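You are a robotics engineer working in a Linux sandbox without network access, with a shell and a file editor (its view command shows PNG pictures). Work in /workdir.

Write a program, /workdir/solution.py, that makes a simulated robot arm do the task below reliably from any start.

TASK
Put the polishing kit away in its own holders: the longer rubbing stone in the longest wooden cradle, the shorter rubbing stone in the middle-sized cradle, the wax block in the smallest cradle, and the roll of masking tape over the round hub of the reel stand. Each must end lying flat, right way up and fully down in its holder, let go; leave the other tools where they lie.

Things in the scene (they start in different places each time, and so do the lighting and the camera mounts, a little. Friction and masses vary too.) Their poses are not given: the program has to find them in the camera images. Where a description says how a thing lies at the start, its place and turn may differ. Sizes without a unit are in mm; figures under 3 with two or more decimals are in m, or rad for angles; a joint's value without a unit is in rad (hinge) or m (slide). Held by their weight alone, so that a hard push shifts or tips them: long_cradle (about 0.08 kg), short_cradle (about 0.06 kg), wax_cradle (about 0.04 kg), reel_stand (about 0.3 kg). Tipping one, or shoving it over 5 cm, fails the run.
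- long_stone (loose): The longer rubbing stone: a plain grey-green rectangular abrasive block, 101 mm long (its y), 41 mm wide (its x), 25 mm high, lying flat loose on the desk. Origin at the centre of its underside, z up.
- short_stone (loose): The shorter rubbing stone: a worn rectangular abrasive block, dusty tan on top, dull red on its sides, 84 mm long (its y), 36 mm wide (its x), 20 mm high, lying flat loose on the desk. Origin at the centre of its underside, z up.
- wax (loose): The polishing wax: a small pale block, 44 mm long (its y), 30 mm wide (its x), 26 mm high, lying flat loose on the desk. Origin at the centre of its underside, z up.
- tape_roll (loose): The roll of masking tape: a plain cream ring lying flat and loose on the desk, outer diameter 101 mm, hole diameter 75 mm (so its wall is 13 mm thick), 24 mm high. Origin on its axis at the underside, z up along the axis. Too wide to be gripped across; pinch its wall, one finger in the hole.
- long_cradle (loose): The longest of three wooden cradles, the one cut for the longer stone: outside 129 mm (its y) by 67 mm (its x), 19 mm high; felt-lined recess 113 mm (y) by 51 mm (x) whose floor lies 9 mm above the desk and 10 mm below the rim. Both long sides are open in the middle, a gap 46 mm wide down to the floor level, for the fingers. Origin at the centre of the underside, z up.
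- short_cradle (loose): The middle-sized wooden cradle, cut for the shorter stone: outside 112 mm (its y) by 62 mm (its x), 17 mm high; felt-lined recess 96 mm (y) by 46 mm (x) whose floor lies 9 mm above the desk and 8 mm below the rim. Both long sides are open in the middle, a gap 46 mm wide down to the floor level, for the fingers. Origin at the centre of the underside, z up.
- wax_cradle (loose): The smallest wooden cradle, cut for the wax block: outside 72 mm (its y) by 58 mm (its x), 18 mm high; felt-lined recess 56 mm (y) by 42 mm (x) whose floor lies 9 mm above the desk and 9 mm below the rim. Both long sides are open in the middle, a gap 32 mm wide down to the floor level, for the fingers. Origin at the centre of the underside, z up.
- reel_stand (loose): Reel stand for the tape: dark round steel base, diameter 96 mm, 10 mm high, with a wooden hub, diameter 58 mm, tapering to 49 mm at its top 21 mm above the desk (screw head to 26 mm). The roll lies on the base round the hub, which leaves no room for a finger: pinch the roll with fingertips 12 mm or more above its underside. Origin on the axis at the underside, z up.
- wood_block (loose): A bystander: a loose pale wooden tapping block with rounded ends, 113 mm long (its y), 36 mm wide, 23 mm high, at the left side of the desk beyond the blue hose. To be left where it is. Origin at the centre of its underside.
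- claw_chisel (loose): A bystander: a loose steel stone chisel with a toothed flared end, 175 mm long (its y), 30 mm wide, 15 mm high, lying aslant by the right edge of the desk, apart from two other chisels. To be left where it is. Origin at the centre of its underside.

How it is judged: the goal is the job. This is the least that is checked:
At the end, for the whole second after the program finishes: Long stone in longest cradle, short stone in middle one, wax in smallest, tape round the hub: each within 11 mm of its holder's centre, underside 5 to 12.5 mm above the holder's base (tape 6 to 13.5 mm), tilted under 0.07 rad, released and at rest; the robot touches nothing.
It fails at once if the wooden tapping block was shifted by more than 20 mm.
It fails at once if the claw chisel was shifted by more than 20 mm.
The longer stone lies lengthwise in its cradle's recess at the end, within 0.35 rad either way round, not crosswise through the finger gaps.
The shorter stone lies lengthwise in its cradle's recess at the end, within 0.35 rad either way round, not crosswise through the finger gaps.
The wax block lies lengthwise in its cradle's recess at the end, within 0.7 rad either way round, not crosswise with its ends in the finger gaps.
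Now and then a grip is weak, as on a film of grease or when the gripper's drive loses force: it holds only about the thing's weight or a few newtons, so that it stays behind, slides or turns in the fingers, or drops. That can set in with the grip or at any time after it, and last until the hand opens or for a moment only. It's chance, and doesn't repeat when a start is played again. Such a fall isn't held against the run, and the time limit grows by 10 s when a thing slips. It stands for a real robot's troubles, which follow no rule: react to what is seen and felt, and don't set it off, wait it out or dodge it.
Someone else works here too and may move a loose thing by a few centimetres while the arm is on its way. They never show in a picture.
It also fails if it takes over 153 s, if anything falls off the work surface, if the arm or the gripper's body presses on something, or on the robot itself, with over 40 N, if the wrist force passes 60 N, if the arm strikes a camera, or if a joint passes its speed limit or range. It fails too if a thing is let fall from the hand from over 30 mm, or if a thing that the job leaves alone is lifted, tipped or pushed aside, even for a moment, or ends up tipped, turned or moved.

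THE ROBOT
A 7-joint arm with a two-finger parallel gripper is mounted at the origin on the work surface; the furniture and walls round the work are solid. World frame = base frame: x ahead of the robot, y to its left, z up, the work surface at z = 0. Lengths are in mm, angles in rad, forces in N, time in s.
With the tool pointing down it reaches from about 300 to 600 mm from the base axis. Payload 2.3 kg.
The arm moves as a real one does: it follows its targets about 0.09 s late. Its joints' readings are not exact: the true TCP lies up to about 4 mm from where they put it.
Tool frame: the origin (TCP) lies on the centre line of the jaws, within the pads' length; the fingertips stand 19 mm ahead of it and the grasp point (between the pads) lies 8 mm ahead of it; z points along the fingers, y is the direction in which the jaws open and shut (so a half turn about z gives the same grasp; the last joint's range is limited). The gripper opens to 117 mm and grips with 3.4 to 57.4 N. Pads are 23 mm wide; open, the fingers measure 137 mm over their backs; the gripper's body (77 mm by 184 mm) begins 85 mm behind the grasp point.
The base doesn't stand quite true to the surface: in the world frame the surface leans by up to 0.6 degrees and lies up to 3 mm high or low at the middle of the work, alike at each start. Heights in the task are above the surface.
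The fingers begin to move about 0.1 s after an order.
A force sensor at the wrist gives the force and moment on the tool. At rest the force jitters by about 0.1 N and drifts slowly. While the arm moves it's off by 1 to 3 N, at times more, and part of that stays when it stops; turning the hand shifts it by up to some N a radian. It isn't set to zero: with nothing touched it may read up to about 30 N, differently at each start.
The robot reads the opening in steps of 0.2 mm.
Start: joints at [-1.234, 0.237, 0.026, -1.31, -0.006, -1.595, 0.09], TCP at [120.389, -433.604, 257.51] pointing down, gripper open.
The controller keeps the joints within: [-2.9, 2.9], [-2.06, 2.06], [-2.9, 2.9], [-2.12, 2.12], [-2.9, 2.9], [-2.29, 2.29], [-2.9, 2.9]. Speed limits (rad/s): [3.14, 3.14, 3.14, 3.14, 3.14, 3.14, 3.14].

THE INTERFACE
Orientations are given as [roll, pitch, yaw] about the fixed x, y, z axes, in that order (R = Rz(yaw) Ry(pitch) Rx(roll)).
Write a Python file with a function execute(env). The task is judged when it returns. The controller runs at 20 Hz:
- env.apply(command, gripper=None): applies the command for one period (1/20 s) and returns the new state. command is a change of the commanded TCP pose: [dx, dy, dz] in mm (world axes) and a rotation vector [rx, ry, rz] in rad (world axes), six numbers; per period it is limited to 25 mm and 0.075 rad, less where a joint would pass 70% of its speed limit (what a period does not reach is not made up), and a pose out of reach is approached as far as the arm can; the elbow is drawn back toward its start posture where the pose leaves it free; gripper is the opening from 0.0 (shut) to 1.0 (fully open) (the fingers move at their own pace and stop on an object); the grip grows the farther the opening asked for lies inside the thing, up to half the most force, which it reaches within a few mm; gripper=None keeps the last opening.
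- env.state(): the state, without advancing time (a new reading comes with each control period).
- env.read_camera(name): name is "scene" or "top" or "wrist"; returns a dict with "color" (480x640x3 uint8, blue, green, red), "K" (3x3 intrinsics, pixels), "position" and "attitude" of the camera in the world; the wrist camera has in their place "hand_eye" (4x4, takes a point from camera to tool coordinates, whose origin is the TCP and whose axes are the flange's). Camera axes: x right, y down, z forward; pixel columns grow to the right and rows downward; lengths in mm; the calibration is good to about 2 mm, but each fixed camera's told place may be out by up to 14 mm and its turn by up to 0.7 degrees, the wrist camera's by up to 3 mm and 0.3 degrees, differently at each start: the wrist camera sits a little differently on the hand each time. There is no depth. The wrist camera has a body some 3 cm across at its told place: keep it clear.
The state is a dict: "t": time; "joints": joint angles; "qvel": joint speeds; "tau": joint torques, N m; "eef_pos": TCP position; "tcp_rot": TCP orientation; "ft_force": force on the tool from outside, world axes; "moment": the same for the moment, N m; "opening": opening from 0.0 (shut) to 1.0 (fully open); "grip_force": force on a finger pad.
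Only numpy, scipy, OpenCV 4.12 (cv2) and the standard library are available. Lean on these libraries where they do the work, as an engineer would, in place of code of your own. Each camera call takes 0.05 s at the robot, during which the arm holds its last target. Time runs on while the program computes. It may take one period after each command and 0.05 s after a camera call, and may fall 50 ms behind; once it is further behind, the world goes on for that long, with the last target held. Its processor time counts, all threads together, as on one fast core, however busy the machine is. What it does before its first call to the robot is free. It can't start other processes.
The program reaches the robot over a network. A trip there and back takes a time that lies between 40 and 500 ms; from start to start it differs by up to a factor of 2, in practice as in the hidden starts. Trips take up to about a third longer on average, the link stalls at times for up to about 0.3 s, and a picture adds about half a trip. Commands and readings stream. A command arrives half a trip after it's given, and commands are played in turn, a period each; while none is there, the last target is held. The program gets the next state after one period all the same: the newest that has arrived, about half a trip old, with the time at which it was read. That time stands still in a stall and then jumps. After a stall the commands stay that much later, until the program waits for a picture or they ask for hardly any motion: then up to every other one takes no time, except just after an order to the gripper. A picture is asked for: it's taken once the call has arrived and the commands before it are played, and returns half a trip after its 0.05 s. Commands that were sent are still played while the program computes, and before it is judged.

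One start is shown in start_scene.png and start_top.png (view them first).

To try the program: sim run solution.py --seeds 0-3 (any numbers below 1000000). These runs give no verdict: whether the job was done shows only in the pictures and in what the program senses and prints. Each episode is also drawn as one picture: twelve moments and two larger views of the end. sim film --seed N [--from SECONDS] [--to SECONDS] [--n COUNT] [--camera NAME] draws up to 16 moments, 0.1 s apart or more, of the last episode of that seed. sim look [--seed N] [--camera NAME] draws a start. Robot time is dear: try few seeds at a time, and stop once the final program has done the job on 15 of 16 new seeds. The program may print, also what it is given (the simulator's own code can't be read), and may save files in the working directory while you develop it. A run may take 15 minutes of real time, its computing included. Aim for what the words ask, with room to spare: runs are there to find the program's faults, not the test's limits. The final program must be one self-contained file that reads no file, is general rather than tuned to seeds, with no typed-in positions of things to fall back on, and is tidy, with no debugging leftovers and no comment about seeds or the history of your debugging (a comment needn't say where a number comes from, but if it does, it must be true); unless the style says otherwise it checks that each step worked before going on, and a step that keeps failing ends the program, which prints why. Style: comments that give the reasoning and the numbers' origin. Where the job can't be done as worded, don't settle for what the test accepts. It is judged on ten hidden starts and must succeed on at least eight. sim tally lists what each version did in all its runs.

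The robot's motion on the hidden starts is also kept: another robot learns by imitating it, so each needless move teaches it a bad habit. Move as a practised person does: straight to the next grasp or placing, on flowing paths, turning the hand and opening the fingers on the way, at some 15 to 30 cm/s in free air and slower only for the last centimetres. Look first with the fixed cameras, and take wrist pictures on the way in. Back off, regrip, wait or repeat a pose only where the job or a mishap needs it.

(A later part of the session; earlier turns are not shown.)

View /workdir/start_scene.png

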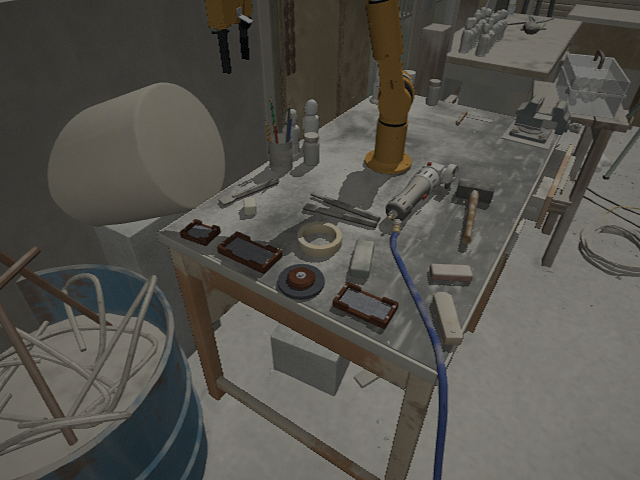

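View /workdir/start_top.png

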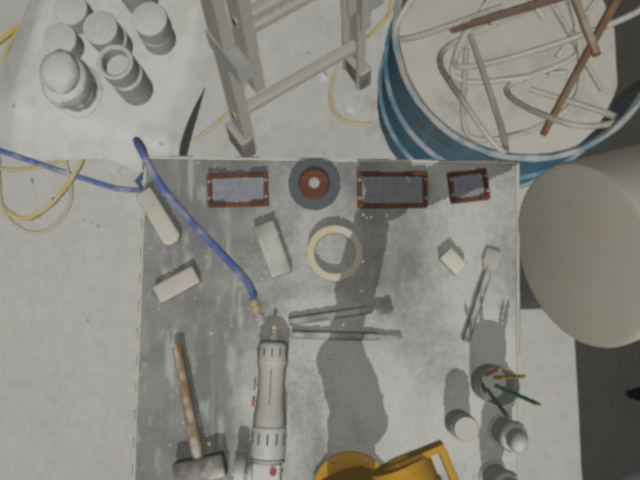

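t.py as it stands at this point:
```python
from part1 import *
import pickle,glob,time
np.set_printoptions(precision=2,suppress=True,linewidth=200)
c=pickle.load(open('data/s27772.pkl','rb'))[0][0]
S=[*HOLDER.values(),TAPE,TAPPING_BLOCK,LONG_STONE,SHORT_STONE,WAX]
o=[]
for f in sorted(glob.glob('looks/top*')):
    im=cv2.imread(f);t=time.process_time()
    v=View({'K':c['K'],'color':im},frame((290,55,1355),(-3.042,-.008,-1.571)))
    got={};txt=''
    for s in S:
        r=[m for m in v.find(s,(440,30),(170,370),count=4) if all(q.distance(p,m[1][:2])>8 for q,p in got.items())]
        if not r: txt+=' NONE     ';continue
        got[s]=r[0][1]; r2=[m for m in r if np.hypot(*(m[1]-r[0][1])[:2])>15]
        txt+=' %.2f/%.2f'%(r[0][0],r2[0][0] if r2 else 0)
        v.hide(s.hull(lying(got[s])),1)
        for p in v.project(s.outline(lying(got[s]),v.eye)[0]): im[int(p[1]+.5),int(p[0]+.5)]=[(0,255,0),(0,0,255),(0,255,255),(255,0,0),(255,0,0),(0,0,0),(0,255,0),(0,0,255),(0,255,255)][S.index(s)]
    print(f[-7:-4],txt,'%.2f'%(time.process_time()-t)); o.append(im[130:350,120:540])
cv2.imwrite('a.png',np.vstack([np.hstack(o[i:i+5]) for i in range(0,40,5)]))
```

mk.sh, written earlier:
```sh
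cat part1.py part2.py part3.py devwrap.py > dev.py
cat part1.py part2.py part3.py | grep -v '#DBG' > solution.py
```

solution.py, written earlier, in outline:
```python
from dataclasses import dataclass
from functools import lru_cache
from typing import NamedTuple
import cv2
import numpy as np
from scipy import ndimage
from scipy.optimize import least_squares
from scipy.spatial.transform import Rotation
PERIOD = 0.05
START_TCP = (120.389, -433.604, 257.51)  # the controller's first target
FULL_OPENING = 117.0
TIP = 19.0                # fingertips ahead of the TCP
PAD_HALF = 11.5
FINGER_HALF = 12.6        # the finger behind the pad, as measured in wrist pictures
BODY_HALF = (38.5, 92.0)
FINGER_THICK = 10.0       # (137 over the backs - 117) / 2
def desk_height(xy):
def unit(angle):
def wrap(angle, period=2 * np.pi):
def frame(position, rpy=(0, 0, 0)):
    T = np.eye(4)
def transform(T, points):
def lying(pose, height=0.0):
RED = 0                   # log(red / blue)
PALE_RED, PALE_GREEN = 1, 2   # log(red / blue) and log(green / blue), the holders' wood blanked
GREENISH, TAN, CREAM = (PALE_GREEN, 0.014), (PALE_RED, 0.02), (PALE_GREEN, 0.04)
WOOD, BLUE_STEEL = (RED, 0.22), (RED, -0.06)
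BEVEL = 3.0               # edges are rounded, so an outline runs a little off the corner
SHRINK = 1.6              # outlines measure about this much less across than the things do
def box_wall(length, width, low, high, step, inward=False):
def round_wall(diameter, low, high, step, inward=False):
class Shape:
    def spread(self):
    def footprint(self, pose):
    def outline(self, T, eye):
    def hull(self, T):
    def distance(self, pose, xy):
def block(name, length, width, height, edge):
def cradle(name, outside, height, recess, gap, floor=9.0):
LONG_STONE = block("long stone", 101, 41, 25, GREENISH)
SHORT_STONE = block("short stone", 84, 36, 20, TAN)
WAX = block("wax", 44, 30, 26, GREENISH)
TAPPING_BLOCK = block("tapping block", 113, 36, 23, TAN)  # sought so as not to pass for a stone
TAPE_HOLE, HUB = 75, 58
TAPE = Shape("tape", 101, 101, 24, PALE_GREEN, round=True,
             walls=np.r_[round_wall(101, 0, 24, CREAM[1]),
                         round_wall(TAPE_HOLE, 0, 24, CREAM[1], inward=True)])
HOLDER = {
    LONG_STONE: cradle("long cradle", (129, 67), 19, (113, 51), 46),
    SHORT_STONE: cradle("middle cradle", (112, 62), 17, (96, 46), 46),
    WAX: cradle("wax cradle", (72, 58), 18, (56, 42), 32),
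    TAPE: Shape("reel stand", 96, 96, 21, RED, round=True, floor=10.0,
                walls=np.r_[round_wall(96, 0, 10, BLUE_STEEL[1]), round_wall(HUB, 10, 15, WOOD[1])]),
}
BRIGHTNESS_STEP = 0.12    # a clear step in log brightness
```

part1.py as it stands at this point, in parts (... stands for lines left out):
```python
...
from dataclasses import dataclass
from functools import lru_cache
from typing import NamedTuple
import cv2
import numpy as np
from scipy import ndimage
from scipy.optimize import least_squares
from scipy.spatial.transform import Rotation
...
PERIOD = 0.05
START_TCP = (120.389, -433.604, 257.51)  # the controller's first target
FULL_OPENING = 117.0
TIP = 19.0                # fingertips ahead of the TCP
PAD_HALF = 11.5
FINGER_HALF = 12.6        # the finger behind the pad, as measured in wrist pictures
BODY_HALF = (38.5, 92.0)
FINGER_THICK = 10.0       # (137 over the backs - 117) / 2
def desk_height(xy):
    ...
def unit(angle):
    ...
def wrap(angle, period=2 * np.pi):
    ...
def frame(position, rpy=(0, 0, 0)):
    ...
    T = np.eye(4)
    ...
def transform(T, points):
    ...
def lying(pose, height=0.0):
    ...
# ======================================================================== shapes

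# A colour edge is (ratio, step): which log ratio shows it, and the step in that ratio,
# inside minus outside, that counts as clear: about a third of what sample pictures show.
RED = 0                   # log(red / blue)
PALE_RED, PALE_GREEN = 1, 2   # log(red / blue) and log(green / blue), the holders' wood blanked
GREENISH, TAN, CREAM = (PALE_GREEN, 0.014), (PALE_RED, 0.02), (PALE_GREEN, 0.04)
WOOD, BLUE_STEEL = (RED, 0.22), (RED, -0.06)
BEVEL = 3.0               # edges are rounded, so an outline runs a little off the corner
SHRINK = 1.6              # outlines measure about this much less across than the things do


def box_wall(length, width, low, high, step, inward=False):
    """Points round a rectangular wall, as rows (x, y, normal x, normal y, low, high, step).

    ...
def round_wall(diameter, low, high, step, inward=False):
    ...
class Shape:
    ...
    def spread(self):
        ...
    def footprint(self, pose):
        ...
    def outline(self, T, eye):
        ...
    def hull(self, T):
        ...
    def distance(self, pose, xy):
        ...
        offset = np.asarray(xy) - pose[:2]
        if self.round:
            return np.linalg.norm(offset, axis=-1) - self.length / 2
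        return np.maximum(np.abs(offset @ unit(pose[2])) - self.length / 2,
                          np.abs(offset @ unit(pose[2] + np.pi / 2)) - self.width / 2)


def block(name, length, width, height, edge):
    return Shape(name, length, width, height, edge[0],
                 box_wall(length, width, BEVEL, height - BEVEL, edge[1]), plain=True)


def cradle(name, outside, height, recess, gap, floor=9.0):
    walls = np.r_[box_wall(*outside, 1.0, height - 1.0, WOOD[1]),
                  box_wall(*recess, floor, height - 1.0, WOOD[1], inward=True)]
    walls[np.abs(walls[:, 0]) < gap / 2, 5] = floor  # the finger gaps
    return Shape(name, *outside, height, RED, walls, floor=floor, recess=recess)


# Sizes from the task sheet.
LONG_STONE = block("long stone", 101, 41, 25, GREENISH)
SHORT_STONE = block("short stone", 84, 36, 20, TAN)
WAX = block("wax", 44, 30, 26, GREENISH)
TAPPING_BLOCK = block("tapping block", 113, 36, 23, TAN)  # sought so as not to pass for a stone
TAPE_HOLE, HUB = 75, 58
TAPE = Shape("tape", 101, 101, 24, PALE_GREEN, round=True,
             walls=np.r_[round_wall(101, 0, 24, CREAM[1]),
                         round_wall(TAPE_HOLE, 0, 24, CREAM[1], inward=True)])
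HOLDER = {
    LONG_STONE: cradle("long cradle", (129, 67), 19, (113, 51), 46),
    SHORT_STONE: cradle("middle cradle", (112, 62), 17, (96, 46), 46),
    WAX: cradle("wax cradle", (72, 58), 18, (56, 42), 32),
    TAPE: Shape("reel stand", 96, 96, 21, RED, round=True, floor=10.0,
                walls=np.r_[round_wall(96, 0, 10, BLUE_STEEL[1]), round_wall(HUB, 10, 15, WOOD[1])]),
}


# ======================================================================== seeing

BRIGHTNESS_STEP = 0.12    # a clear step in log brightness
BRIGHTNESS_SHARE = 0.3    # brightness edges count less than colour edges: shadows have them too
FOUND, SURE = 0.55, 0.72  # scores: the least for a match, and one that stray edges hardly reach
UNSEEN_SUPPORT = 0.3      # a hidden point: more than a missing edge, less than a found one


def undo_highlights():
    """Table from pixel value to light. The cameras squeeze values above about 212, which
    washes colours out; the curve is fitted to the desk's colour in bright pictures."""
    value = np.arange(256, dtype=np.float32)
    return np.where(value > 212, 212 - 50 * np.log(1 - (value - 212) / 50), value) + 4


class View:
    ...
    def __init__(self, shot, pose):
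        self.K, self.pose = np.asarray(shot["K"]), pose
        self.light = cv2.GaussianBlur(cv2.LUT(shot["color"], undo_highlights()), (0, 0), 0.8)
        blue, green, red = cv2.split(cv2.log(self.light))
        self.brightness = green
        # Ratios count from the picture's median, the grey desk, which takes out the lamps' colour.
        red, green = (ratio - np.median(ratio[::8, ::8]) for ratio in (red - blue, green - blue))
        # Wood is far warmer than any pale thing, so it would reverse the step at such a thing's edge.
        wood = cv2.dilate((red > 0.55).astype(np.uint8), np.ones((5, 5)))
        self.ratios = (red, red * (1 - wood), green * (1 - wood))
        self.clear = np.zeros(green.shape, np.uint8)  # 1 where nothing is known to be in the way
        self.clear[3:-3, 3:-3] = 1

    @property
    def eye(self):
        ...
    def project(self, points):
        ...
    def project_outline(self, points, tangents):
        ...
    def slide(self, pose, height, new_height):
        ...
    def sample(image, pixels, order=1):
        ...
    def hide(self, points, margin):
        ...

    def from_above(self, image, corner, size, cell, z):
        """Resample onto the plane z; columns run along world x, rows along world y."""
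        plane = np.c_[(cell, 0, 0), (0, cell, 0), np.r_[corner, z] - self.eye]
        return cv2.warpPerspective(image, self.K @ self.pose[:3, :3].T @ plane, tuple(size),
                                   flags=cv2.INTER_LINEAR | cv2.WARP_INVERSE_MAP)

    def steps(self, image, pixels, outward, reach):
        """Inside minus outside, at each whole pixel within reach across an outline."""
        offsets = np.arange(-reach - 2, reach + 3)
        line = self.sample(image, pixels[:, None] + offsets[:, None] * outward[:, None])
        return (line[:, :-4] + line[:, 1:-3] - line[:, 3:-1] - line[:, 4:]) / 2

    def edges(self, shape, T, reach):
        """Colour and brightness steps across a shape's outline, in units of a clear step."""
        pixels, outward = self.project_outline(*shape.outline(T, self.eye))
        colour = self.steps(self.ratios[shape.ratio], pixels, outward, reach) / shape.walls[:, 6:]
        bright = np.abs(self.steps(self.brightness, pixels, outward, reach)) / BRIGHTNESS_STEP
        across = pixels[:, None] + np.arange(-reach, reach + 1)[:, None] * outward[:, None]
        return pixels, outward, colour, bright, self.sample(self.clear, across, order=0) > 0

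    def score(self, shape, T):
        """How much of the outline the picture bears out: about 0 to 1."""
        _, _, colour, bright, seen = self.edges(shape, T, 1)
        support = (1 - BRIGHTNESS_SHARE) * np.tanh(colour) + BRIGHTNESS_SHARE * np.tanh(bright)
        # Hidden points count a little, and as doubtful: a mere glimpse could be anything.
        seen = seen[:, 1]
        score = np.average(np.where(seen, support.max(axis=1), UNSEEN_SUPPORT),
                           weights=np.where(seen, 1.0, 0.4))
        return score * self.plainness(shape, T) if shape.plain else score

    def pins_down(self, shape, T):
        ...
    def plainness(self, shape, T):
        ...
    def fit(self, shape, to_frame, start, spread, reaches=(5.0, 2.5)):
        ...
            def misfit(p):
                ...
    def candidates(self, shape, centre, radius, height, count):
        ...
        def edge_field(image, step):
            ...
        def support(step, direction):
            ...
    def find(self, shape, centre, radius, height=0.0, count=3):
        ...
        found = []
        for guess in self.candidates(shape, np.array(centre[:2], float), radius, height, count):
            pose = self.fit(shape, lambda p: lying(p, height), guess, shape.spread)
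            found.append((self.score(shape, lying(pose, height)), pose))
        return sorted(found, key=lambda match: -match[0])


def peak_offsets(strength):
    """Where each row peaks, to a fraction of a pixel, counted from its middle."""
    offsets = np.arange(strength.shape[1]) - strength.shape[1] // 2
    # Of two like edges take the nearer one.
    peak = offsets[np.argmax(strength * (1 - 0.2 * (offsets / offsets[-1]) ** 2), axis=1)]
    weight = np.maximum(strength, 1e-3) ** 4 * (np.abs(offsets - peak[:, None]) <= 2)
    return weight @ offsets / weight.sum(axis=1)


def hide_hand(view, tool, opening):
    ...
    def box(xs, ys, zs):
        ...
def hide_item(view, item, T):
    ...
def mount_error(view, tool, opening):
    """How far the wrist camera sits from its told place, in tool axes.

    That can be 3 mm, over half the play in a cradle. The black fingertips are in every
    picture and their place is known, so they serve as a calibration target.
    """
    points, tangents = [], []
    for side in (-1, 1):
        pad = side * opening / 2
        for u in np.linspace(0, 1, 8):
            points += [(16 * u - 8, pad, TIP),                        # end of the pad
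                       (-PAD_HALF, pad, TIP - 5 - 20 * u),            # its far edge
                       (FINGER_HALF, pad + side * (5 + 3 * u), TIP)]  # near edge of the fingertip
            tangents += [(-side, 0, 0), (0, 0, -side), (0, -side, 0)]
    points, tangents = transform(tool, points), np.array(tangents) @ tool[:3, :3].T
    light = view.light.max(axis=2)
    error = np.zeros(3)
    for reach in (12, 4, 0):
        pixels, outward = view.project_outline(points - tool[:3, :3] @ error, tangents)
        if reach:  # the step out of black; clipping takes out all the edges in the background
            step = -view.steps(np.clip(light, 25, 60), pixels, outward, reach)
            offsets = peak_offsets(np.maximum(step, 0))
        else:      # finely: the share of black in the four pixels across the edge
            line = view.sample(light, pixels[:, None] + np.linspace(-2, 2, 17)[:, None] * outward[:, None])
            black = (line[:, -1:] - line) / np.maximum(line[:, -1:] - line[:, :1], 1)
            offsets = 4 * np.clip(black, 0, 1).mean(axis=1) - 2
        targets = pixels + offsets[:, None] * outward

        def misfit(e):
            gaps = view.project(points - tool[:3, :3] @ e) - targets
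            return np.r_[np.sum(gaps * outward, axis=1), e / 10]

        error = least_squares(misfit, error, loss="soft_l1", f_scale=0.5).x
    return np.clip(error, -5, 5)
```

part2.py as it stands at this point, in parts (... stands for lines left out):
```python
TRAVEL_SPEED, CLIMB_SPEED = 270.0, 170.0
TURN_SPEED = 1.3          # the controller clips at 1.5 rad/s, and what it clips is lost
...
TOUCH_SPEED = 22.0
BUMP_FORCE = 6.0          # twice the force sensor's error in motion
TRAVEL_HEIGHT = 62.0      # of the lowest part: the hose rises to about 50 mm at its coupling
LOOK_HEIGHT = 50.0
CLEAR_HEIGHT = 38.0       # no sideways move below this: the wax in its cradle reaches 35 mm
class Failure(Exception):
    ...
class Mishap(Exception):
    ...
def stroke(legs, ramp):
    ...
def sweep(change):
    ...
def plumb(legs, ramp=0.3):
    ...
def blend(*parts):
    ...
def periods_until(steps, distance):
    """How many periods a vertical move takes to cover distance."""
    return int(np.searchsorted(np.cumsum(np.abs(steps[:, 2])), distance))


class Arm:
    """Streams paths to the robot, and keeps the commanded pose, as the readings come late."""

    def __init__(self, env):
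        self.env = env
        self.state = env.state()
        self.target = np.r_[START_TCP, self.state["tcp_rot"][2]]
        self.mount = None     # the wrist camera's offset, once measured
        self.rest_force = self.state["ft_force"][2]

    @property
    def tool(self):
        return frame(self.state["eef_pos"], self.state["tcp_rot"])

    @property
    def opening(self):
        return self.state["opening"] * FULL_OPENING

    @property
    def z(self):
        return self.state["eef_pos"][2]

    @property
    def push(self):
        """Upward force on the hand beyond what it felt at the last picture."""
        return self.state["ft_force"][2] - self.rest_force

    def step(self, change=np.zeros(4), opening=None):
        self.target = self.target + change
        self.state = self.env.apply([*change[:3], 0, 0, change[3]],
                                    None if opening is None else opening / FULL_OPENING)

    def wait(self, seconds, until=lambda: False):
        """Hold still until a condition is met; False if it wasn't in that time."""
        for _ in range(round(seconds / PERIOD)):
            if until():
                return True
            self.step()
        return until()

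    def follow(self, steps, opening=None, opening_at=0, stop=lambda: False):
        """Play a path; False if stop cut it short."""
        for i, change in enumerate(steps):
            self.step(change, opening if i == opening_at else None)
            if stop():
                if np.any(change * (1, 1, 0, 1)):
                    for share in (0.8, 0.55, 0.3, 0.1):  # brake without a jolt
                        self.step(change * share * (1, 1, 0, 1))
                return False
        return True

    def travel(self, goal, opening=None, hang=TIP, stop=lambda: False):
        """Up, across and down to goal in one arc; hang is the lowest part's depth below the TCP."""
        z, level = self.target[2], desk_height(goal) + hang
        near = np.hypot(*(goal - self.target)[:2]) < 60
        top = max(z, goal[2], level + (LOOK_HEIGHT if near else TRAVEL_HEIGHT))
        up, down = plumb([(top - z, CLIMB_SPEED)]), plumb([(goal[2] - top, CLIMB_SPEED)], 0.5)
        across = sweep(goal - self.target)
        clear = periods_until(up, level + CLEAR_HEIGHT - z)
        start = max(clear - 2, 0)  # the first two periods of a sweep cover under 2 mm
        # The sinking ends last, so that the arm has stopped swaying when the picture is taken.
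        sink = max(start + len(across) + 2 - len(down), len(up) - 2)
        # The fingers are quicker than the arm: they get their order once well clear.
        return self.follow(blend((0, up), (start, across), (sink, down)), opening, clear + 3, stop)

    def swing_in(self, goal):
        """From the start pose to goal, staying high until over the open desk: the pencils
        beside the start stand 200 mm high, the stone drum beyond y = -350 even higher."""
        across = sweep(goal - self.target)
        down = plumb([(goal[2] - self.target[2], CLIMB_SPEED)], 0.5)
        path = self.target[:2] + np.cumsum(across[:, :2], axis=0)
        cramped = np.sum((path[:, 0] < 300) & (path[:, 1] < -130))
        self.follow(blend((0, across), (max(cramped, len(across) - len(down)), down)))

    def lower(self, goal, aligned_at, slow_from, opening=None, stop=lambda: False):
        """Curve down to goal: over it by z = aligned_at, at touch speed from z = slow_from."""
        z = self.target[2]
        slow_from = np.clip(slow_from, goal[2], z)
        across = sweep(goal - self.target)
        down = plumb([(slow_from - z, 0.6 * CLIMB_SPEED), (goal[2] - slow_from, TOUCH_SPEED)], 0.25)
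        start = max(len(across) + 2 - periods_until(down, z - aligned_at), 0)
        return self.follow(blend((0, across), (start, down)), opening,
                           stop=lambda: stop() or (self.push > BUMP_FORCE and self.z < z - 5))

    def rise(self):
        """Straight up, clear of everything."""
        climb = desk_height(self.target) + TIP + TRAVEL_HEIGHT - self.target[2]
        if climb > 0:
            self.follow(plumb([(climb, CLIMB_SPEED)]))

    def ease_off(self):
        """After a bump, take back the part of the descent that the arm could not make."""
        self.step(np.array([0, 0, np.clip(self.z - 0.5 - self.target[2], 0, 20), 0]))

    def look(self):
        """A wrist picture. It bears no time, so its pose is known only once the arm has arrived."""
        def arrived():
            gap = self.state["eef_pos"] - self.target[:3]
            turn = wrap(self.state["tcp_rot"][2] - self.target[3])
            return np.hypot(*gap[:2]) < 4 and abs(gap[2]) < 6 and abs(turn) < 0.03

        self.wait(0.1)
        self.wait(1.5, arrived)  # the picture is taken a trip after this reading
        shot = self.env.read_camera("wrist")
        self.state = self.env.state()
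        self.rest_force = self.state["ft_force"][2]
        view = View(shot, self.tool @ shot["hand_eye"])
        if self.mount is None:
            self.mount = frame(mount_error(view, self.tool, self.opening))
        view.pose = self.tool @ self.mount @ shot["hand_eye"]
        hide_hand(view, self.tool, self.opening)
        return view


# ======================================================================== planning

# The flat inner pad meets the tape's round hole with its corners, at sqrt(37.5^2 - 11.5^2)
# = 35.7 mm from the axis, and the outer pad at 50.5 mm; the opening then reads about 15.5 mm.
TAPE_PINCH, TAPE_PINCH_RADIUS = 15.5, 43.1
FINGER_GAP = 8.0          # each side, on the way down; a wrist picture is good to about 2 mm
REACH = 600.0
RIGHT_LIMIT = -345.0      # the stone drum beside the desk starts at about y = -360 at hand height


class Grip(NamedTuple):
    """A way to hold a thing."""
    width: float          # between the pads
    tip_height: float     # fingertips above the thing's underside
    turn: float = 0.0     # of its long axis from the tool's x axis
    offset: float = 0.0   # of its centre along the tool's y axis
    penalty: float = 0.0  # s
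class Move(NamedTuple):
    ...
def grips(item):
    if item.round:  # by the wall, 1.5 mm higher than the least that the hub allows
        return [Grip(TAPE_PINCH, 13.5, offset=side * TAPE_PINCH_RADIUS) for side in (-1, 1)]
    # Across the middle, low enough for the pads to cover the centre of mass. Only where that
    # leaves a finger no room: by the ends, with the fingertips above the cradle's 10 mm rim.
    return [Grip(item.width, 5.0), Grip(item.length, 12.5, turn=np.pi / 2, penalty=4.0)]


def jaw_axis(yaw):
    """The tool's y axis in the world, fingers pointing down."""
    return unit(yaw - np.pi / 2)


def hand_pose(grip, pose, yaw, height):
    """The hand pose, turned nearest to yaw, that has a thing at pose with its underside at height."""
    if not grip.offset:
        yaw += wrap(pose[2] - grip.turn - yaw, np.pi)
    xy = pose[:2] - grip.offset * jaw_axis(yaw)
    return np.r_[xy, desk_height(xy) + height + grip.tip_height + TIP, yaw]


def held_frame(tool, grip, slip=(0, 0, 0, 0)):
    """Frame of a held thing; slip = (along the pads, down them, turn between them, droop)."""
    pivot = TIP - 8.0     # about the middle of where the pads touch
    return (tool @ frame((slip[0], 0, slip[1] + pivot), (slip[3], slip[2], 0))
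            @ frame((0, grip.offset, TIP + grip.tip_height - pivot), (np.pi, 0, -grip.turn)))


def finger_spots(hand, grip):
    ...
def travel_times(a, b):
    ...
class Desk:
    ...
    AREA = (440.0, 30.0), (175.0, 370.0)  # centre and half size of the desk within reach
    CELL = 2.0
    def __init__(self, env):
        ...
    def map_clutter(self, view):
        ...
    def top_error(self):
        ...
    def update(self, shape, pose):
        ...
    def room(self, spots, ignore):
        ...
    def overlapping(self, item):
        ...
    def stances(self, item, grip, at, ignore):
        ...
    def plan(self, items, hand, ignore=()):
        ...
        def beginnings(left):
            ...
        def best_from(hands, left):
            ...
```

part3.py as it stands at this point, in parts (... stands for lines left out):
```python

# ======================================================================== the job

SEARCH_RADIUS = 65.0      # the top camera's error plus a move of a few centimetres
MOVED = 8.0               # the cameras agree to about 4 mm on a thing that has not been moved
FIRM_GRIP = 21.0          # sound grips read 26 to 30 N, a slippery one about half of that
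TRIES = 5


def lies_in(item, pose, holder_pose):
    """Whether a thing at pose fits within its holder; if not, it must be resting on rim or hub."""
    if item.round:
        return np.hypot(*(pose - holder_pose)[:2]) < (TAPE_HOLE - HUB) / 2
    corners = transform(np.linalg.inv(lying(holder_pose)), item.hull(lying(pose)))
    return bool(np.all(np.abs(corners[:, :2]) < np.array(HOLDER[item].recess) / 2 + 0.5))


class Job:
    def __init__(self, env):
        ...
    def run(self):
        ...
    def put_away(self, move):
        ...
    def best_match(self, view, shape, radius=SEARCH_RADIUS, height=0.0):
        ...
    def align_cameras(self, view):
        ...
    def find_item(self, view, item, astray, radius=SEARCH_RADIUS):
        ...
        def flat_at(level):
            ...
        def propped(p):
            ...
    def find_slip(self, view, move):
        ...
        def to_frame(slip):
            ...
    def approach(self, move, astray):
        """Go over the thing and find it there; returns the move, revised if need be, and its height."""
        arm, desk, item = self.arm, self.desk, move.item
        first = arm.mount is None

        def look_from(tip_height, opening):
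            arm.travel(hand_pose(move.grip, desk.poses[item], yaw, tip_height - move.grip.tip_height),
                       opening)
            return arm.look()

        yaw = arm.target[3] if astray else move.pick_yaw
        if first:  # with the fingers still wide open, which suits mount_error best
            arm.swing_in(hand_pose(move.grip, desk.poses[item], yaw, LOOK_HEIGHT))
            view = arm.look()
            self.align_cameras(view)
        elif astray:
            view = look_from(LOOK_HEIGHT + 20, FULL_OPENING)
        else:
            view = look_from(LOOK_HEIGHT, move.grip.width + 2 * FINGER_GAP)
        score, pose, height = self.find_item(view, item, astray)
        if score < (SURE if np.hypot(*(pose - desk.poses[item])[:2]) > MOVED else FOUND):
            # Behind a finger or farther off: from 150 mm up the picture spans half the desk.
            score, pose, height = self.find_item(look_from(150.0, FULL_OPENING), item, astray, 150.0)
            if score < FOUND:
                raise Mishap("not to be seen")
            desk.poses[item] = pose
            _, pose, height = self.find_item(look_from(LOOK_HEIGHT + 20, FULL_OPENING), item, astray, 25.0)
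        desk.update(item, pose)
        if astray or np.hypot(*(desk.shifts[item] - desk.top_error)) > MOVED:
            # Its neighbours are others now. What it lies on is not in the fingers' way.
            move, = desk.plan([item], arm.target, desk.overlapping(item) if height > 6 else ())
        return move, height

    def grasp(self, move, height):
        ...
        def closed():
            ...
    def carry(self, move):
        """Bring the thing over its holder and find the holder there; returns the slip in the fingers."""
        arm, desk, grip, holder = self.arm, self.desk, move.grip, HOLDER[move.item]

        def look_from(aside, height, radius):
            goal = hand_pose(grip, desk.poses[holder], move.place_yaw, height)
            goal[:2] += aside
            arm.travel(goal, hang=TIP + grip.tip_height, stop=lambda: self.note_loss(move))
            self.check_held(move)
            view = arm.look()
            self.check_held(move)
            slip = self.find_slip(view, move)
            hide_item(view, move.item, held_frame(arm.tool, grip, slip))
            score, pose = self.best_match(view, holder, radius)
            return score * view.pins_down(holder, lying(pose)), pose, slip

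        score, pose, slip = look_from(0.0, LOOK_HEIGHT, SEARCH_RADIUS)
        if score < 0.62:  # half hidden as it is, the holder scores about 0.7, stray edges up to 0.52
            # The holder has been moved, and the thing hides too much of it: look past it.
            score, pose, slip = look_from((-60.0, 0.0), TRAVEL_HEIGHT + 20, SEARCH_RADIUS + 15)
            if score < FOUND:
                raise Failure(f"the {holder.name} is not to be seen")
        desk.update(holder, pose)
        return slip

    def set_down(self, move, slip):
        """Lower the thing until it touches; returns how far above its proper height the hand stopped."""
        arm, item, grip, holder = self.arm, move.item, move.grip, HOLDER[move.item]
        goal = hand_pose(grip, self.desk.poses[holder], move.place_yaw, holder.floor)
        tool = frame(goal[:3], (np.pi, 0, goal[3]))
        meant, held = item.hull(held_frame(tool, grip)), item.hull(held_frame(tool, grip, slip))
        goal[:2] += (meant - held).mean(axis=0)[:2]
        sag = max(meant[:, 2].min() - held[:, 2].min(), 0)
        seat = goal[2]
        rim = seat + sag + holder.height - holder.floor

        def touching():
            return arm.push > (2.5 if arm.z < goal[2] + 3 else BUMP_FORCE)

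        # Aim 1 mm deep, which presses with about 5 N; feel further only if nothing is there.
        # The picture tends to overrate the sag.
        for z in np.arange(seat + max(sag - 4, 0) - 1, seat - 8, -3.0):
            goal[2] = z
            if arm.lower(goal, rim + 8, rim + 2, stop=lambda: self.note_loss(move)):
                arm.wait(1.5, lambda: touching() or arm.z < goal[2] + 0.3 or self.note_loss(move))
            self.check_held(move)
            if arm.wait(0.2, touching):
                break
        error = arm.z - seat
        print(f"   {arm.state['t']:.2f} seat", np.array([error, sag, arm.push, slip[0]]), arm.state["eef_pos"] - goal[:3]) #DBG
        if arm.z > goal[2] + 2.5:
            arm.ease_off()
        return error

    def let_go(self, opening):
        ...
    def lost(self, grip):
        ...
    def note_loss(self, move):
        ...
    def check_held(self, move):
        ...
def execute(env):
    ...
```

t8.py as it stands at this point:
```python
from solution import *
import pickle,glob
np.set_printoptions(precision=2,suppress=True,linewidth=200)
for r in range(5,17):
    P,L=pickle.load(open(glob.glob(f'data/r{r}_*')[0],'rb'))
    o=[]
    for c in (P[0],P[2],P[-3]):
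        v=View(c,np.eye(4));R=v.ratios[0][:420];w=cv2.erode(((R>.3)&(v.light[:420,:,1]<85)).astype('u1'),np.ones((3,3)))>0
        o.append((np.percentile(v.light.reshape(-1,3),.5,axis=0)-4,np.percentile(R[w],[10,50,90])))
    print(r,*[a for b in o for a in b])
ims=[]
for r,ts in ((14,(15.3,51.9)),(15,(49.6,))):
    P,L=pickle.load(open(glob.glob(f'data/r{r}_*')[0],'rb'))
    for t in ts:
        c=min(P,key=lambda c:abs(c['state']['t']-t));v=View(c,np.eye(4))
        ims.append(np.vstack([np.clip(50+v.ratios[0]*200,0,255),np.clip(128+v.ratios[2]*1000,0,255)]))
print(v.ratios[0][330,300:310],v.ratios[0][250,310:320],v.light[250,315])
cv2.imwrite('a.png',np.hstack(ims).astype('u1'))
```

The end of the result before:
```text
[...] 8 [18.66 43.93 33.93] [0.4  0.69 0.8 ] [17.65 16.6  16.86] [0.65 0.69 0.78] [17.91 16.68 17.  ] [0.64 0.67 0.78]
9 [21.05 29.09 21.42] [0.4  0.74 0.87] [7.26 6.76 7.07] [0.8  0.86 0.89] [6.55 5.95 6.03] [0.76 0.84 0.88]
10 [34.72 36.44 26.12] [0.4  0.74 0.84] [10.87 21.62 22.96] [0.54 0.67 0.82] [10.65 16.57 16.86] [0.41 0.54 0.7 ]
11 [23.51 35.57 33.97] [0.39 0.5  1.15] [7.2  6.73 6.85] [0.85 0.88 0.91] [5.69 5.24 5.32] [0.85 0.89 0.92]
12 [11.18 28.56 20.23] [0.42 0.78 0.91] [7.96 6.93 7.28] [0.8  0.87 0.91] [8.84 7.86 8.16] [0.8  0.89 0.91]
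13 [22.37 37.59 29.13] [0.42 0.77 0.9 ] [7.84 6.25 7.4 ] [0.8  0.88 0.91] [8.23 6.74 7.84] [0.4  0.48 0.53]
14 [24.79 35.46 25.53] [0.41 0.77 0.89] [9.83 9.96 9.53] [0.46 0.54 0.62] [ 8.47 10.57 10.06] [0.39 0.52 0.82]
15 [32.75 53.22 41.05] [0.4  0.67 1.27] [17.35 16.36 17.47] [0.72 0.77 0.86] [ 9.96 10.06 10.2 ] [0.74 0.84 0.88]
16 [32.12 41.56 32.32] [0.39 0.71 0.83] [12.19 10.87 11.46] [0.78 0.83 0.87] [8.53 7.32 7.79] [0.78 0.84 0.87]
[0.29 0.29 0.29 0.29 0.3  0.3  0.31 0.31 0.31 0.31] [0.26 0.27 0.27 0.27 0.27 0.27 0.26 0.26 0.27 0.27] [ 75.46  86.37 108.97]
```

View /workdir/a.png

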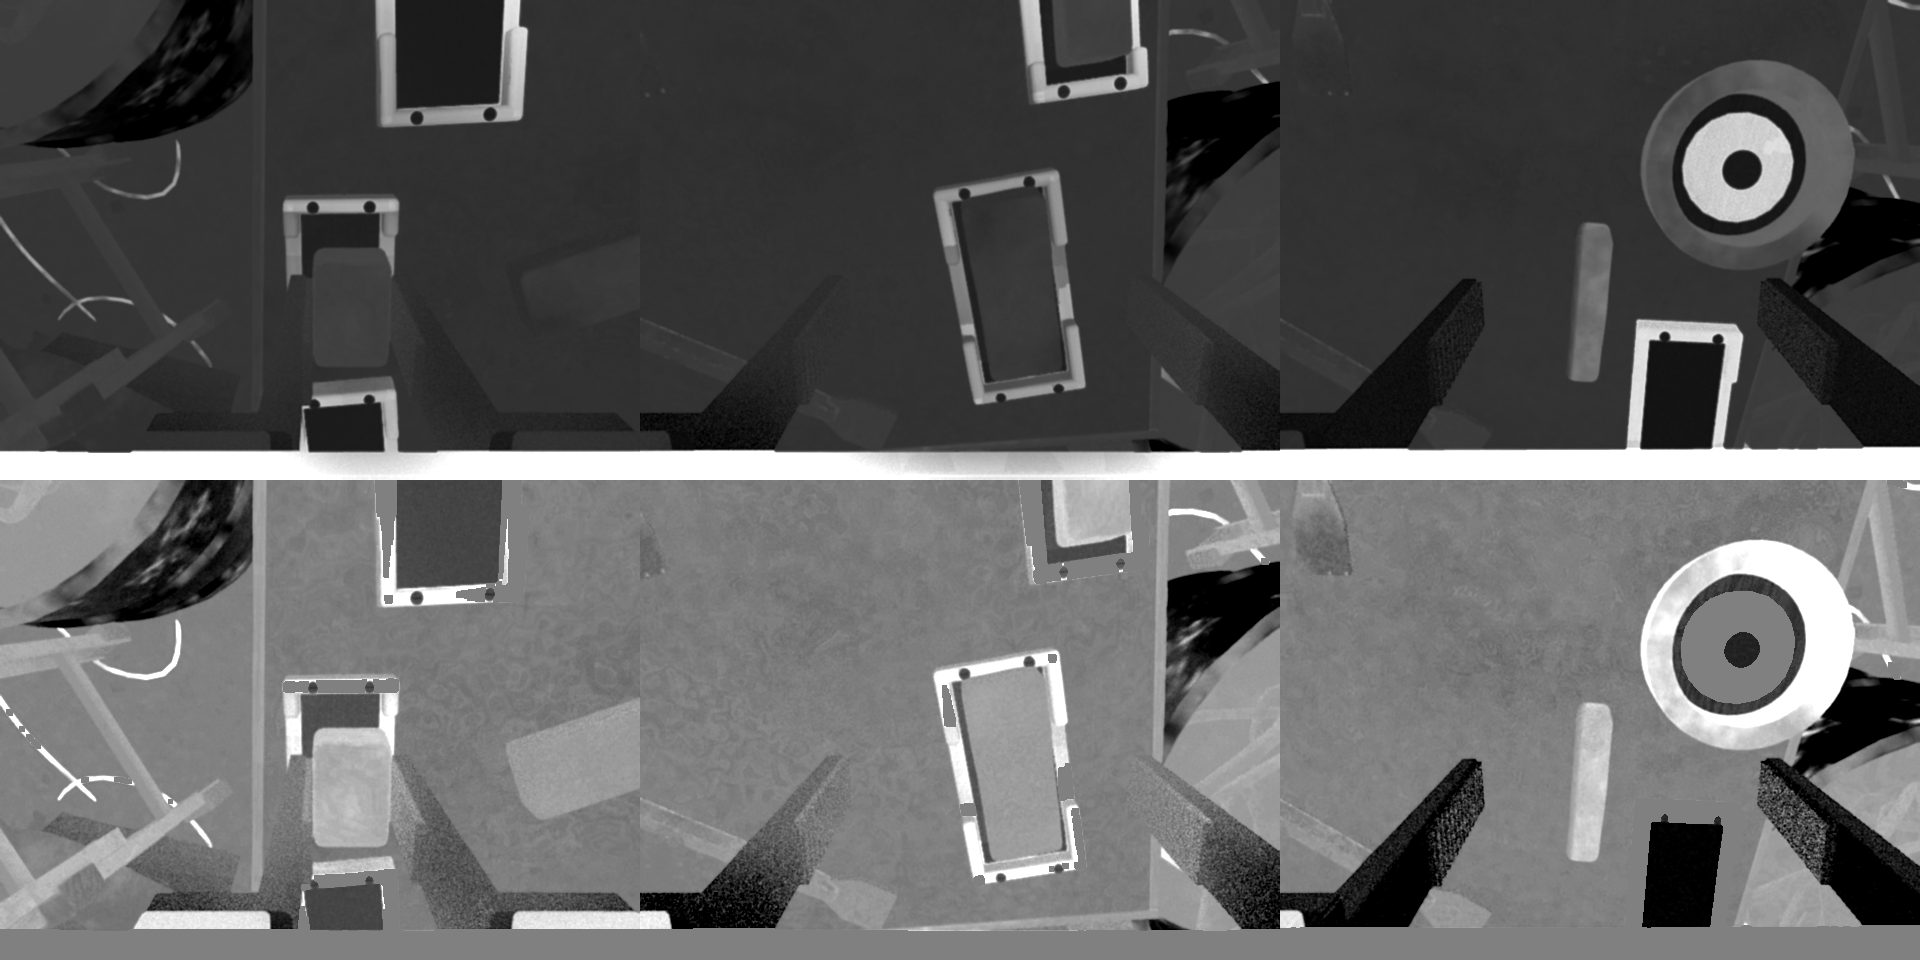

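```bash
cd /workdir; python3 - <<'E'
def rep(a,b):
    global s
    assert a in s,a
    s=s.replace(a,b)
s=open('part1.py').read()
a=s.index("        # Wood is far warmer");b=s.index("        self.clear = np.zeros")
s=s[:a]+'''        # Wood is far warmer than any pale thing, so it would reverse the step at such a thing's
        # edge. It measures 0.8 in red, or half that through haze. From the yellowish things it
        # differs in hue; from the short stone's red sides (0.3) only in strength.
        strong, brown = (cv2.dilate(wood.astype(np.uint8), np.ones((5, 5)))
                         for wood in (red > 0.37, (red > 0.16) & (green < 0.5 * red)))
        self.ratios = (red, red * (1 - strong), green * (1 - brown))
'''+s[b:]
rep("(RED, 0.22)","(RED, 0.18)")
rep('''    def steps(self, image, pixels, outward, reach):
        """Inside minus outside, at each whole pixel within reach across an outline."""
        offsets = np.arange(-reach - 2, reach + 3)
        line = self.sample(image, pixels[:, None] + offsets[:, None] * outward[:, None])
        return (line[:, :-4] + line[:, 1:-3] - line[:, 3:-1] - line[:, 4:]) / 2
''','''    def across(self, image, pixels, outward, reach, order=1):
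        """A row of values through each outline point, from reach pixels inside to reach outside."""
        offsets = np.arange(-reach, reach + 1)
        return self.sample(image, pixels[:, None] + offsets[:, None] * outward[:, None], order)
''')
a=s.index("        colour = self.steps(");b=s.index("    def score(")
s=s[:a]+'''        colour, bright = (steps_in(self.across(image, pixels, outward, reach + 2))
                          for image in (self.ratios[shape.ratio], self.brightness))
        seen = self.across(self.clear, pixels, outward, reach, order=0) > 0
        return pixels, outward, colour / shape.walls[:, 6:], np.abs(bright) / BRIGHTNESS_STEP, seen

'''+s[b:]
rep('''def peak_offsets(''','''def steps_in(rows):
    """Inside minus outside at each place of each row, over two pixels a side."""
    return (rows[:, :-4] + rows[:, 1:-3] - rows[:, 3:-1] - rows[:, 4:]) / 2


def peak_offsets(''')
a=s.index("        if reach:  # the step");b=s.index("        targets = pixels + offsets[:, None] * outward")
s=s[:a]+'''        rows = view.across(light, pixels, outward, reach + 2)
        if reach:  # the step out of black; clipping takes out the edges on the finger and beyond it
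            rows = np.clip(rows - rows.min(axis=1, keepdims=True), 12, 40)
            offsets = peak_offsets(np.maximum(-steps_in(rows), 0))
        else:      # finely: the share of black in the five pixels across the edge
            black = (rows[:, -1:] - rows) / np.maximum(rows[:, -1:] - rows[:, :1], 1)
            offsets = np.clip(black, 0, 1).sum(axis=1) - 2.5
'''+s[b:]
rep('''def block(name, length, width, height, edge):
    return Shape(name, length, width, height, edge[0],
                 box_wall(length, width, BEVEL, height - BEVEL, edge[1]), plain=True)''','''def block(name, length, width, height, edge, bevel=3.0):
    """Its edges are rounded, so the outline runs about bevel mm off the top and the foot."""
    return Shape(name, length, width, height, edge[0],
                 box_wall(length, width, bevel, height - bevel, edge[1]), plain=True)''')
rep("44, 30, 26, GREENISH)","44, 30, 26, GREENISH, bevel=2.0)")
a=s.index("BEVEL = 3.0");s=s[:a]+s[s.index("SHRINK = "):]
rep("np.clip(error, -5, 5)","np.clip(error, -6, 6)")
open('part1.py','w').write(s)

s=open('part2.py').read()
rep('''    offset: float = 0.0   # of its centre along the tool's y axis
''','''    along: float = 0.0    # its centre's place along the tool's x axis
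    offset: float = 0.0   # and along the y axis: the tape's alone is not between the pads
''')
a=s.index("    # Across the middle, low");b=s.index("def jaw_axis")
s=s[:a]+'''    # Across the middle, low enough for the pads to cover the centre of mass. Only where that leaves
    # a finger no room: near one end or by both ends, the fingertips above the cradle's 10 mm rim.
    return [Grip(item.width, 5.0),
            *(Grip(item.width, 12.5, along=side * item.length / 4, penalty=3.0) for side in (-1, 1)),
            Grip(item.length, 12.5, turn=np.pi / 2, penalty=4.0)]


'''+s[b:]
rep("xy = pose[:2] - grip.offset * jaw_axis(yaw)","xy = pose[:2] - grip.along * unit(yaw) - grip.offset * jaw_axis(yaw)")
rep("frame((0, grip.offset, TIP","frame((grip.along, grip.offset, TIP")
rep('''        start = max(len(across) + 2 - periods_until(down, z - aligned_at), 0)
''','''        start = max(len(across) + 2 - periods_until(down, z - aligned_at), 0) if across.any() else 0
''')
rep("if across.any() else 0","if far else 0")
rep("        across = sweep(goal - self.target)\n        down = plumb([(slow_from","        across = sweep(goal - self.target)\n        far = np.abs(across).max() > 1e-3\n        down = plumb([(slow_from")
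s=s.replace("far = np.abs","shifted = np.abs").replace("if far else 0","if shifted else 0")
open('part2.py','w').write(s)

s=open('part3.py').read()
rep("FIRM_GRIP = 21.0          # sound grips read 26 to 30 N, a slippery one about half of that","FIRM_GRIP = 20.0          # a sound grip reads about 29 N, a slippery one about half of that")
rep('''holder; if not, it must be resting on rim or hub."""''','''holder, with 1 mm to spare for the picture's error."""''')
rep("(TAPE_HOLE - HUB) / 2\n","(TAPE_HOLE - HUB) / 2 - 1\n")
rep("recess) / 2 + 0.5","recess) / 2 - 1")
rep("max(sag - 4, 0)","max(sag - 6, 0)")
rep("The picture tends to overrate the sag.","The picture overrates the sag by up to 6 mm.")
a=s.index("        if score < (SURE if np.hypot");b=s.index("        desk.update(item, pose)")
s=s[:a]+'''        if score < (SURE if astray or np.hypot(*(pose - desk.poses[item])[:2]) > MOVED else FOUND):
            # Behind a finger or farther off: from 150 mm up the picture spans half the desk.
            score, pose, height = self.find_item(look_from(150.0, FULL_OPENING), item, True, 150.0)
            if score > LIKELY:
                desk.poses[item] = pose
                view = look_from(LOOK_HEIGHT + 20, FULL_OPENING)
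                score, pose, height = self.find_item(view, item, True, 25.0)
            if score < LIKELY:
                raise Failure(f"the {item.name} is not to be seen lying flat; it may have tipped over")
'''+s[b:]
rep('''        if score < 0.62:  # half hidden as it is, the holder scores about 0.7, stray edges up to 0.52
''','''        if score < (LIKELY if np.hypot(*(pose - desk.poses[holder])[:2]) > MOVED else FOUND):
''')
open('part3.py','w').write(s)
s=open('part1.py').read()
a=s.index("FOUND, SURE");b=s.index("UNSEEN_SUPPORT =")
s=s[:a]+s[b:]
rep("less than a found one\n","""less than a found one
# A thing in full view scores 0.8 to 1, a holder half hidden by the held thing about 0.7, and
# stray edges mostly under 0.6. The less a match was expected, the more it must score.
FOUND, LIKELY, SURE = 0.5, 0.63, 0.72
""")
open('part1.py','w').write(s)
E
sh mk.sh; cat > t9.py <<'E'
from solution import *
import pickle,glob,sys
np.set_printoptions(precision=1,suppress=True,linewidth=220)
for r in range(5,17):
    P,L=pickle.load(open(glob.glob(f'data/r{r}_*')[0],'rb'));o=[]
    for c in P:
        st=c['state']
        if c['name']=='wrist' and st['opening']>.43:
            tool=frame(st['eef_pos'],st['tcp_rot']);o.append(mount_error(View(c,tool@c['hand_eye']),tool,st['opening']*117))
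    print(r,*o[:8])
np.set_printoptions(precision=2)
for r,it,ts in ((14,LONG_STONE,(51.9,53.7,55.7,63.5,65.4,67.5)),(14,WAX,(9.8,20.9)),(14,TAPE,(43.6,)),(14,SHORT_STONE,(29,)),(12,SHORT_STONE,(10.4,19)),(13,SHORT_STONE,(10.6,14.7,22.7)),(15,SHORT_STONE,(49.6,51.4,58.2)),(16,LONG_STONE,(37,48.3))):
    P,L=pickle.load(open(glob.glob(f'data/r{r}_*')[0],'rb'))
    class E:
        def read_camera(s,n): return s.c
        def state(s): return s.c['state']
        def apply(s,*a): return s.c['state']
    e=E();e.c=P[0];j=Job(e);e.c=P[1];j.align_cameras(j.arm.look())
    for t in ts:
        e.c=min(P,key=lambda c:abs(c['state']['t']-t));v=j.arm.look();j.desk.update(it,j.desk.poses[it]);j.desk.poses[it]=np.r_[e.c['state']['eef_pos'][:2],0]
        sc,p,h=j.find_item(v,it,True,150 if j.arm.z>150 else 65);j.desk.poses[it]=p
        print(r,it.name,t,round(sc,2),p-j.desk.poses[HOLDER[it]],round(h),lies_in(it,p,j.desk.poses[HOLDER[it]]),j.desk.plan([it],np.r_[p[:2],0,e.c['state']['tcp_rot'][2]])[0].grip[1:])
E
python3 t9.py; python3 t.py | awk '{for(i=2;i<=10;i++){split($i,a,"/"); if(!(i in m)||a[1]-a[2]<m[i])m[i]=a[1]-a[2]; if(!(i in n)||a[1]<n[i])n[i]=a[1]}} END{for(i=2;i<=10;i++)print n[i],m[i]}'
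```

```text
5 [ 1.8 -0.4  3.3] [ 2.7 -0.5  3.3] [ 2.6 -0.5  2.7]
6 [1.3 2.4 2.6] [1.9 2.4 2.5]
7 [ 2.6 -0.1  2.6] [ 2.6 -0.2  3. ]
8 [0.2 0.3 4. ] [0.  0.4 3.8] [-0.3  0.3  2.7] [-1.   0.3  2.3]
9 [-1.9 -0.4  1.6] [-1.6 -0.4  0.9]
10 [-0.4  0.3 -0.2] [0.4 0.2 0.4] [-0.3  0.3  0.2] [ 0.3  0.3 -0.2] [0.5 0.2 0.4]
11 [ 0.5 -0.5  4.8] [ 0.9 -0.6  4.4] [ 0.4 -0.5  4.2] [ 0.3 -0.5  4.7]
12 [0.4 1.  3.6] [0.2 1.1 3.6] [0.1 1.1 3.4] [0.5 1.1 3.8] [0.3 1.1 3.7] [0.3 1.1 3.6] [0.3 1.1 3.6]
13 [0.8 1.3 3.5] [0.7 1.4 3.2] [0.2 1.3 2.8] [1.1 1.3 3.3] [1.4 1.3 2.9] [1.  1.3 3.3] [1.1 1.3 3.4] [1.1 1.3 3.5]
14 [ 0.3 -0.9  3.1] [ 0.6 -0.9  3.5] [-6.  -1.   3.4] [ 1.  -1.   2.8] [ 0.4 -0.9  3.3] [ 1.3 -1.1  1.7] [ 0.8 -1.   1.8] [ 0.3 -0.9  3.4]
15 [1.7 2.4 1.1] [1.8 2.4 1. ] [2.4 2.2 1.1] [1.8 2.4 1.3] [1.8 2.3 1. ] [1.8 2.4 1.5] [1.8 2.4 1.5] [1.7 2.4 1.5]
16 [ 2.6 -0.7  1.8] [ 2.3 -0.7  1.8] [ 3.  -0.8  1.3] [ 2.8 -0.7  2. ] [ 2.8 -0.7  2.2] [ 3.1 -0.7  2.1] [-0.2 -0.   0.4]
14 long stone 51.9 0.92 [-0.51  6.33 -0.  ] 11 False (5.0, 0.0, 0.0, 0.0, 0.0)
14 long stone 53.7 0.94 [-0.18  5.02 -0.01] 6 False (5.0, 0.0, 0.0, 0.0, 0.0)
14 long stone 55.7 0.93 [-0.11  5.84 -0.01] 8 False (5.0, 0.0, 0.0, 0.0, 0.0)
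14 long stone 63.5 0.92 [ 0.52 -5.99 -0.  ] 8 False (5.0, 0.0, 0.0, 0.0, 0.0)
14 long stone 65.4 0.95 [ 0.71 -6.45 -0.  ] 4 False (5.0, 0.0, 0.0, 0.0, 0.0)
14 long stone 67.5 0.92 [ 0.65 -6.12 -0.01] 6 False (5.0, 0.0, 0.0, 0.0, 0.0)
14 wax 9.8 0.96 [-152.86  -85.49    1.25] 0 False (5.0, 0.0, 0.0, 0.0, 0.0)
14 wax 20.9 0.97 [0.3  0.86 0.01] 9 True (5.0, 0.0, 0.0, 0.0, 0.0)
14 tape 43.6 0.93 [-5.22 -2.73  0.  ] 10 True (13.5, 0.0, 0.0, -43.1, 0.0)
14 short stone 29 0.93 [-66.26   1.27  -0.21] 0 False (5.0, 0.0, 0.0, 0.0, 0.0)
12 short stone 10.4 0.94 [-58.8   -2.14  -0.78] 14 False (12.5, 0.0, 21.0, 0.0, 3.0)
12 short stone 19 0.98 [-0.28  2.85  0.  ] 9 True (5.0, 0.0, 0.0, 0.0, 0.0)
13 short stone 10.6 0.96 [-54.53 -53.86   0.32] 0 False (5.0, 0.0, 0.0, 0.0, 0.0)
13 short stone 14.7 0.95 [-58.17 -52.25   0.31] 5 False (5.0, 0.0, 0.0, 0.0, 0.0)
13 short stone 22.7 0.99 [-0.22  1.31 -0.01] 9 True (5.0, 0.0, 0.0, 0.0, 0.0)
15 short stone 49.6 0.33 [-59.88  53.1   -0.06] 23 False (12.5, 1.5707963267948966, 0.0, 0.0, 4.0)
15 short stone 51.4 0.61 [ 83.34 149.93  -1.47] 22 False (12.5, 0.0, 21.0, 0.0, 3.0)
15 short stone 58.2 0.55 [ 84.72 149.79  -1.43] 19 False (12.5, 0.0, 21.0, 0.0, 3.0)
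16 long stone 37 0.97 [-11.97 -13.03   0.04] 18 False (5.0, 0.0, 0.0, 0.0, 0.0)
16 long stone 48.3 0.97 [-0.44  0.63  0.01] 9 True (5.0, 0.0, 0.0, 0.0, 0.0)
0.87 0.09
0.91 0.2
0.90 0.37
0.90 0.45
0.83 0.65
0.89 0.17
0.79 0.12
0.84 0.19
0.85 0.23
```

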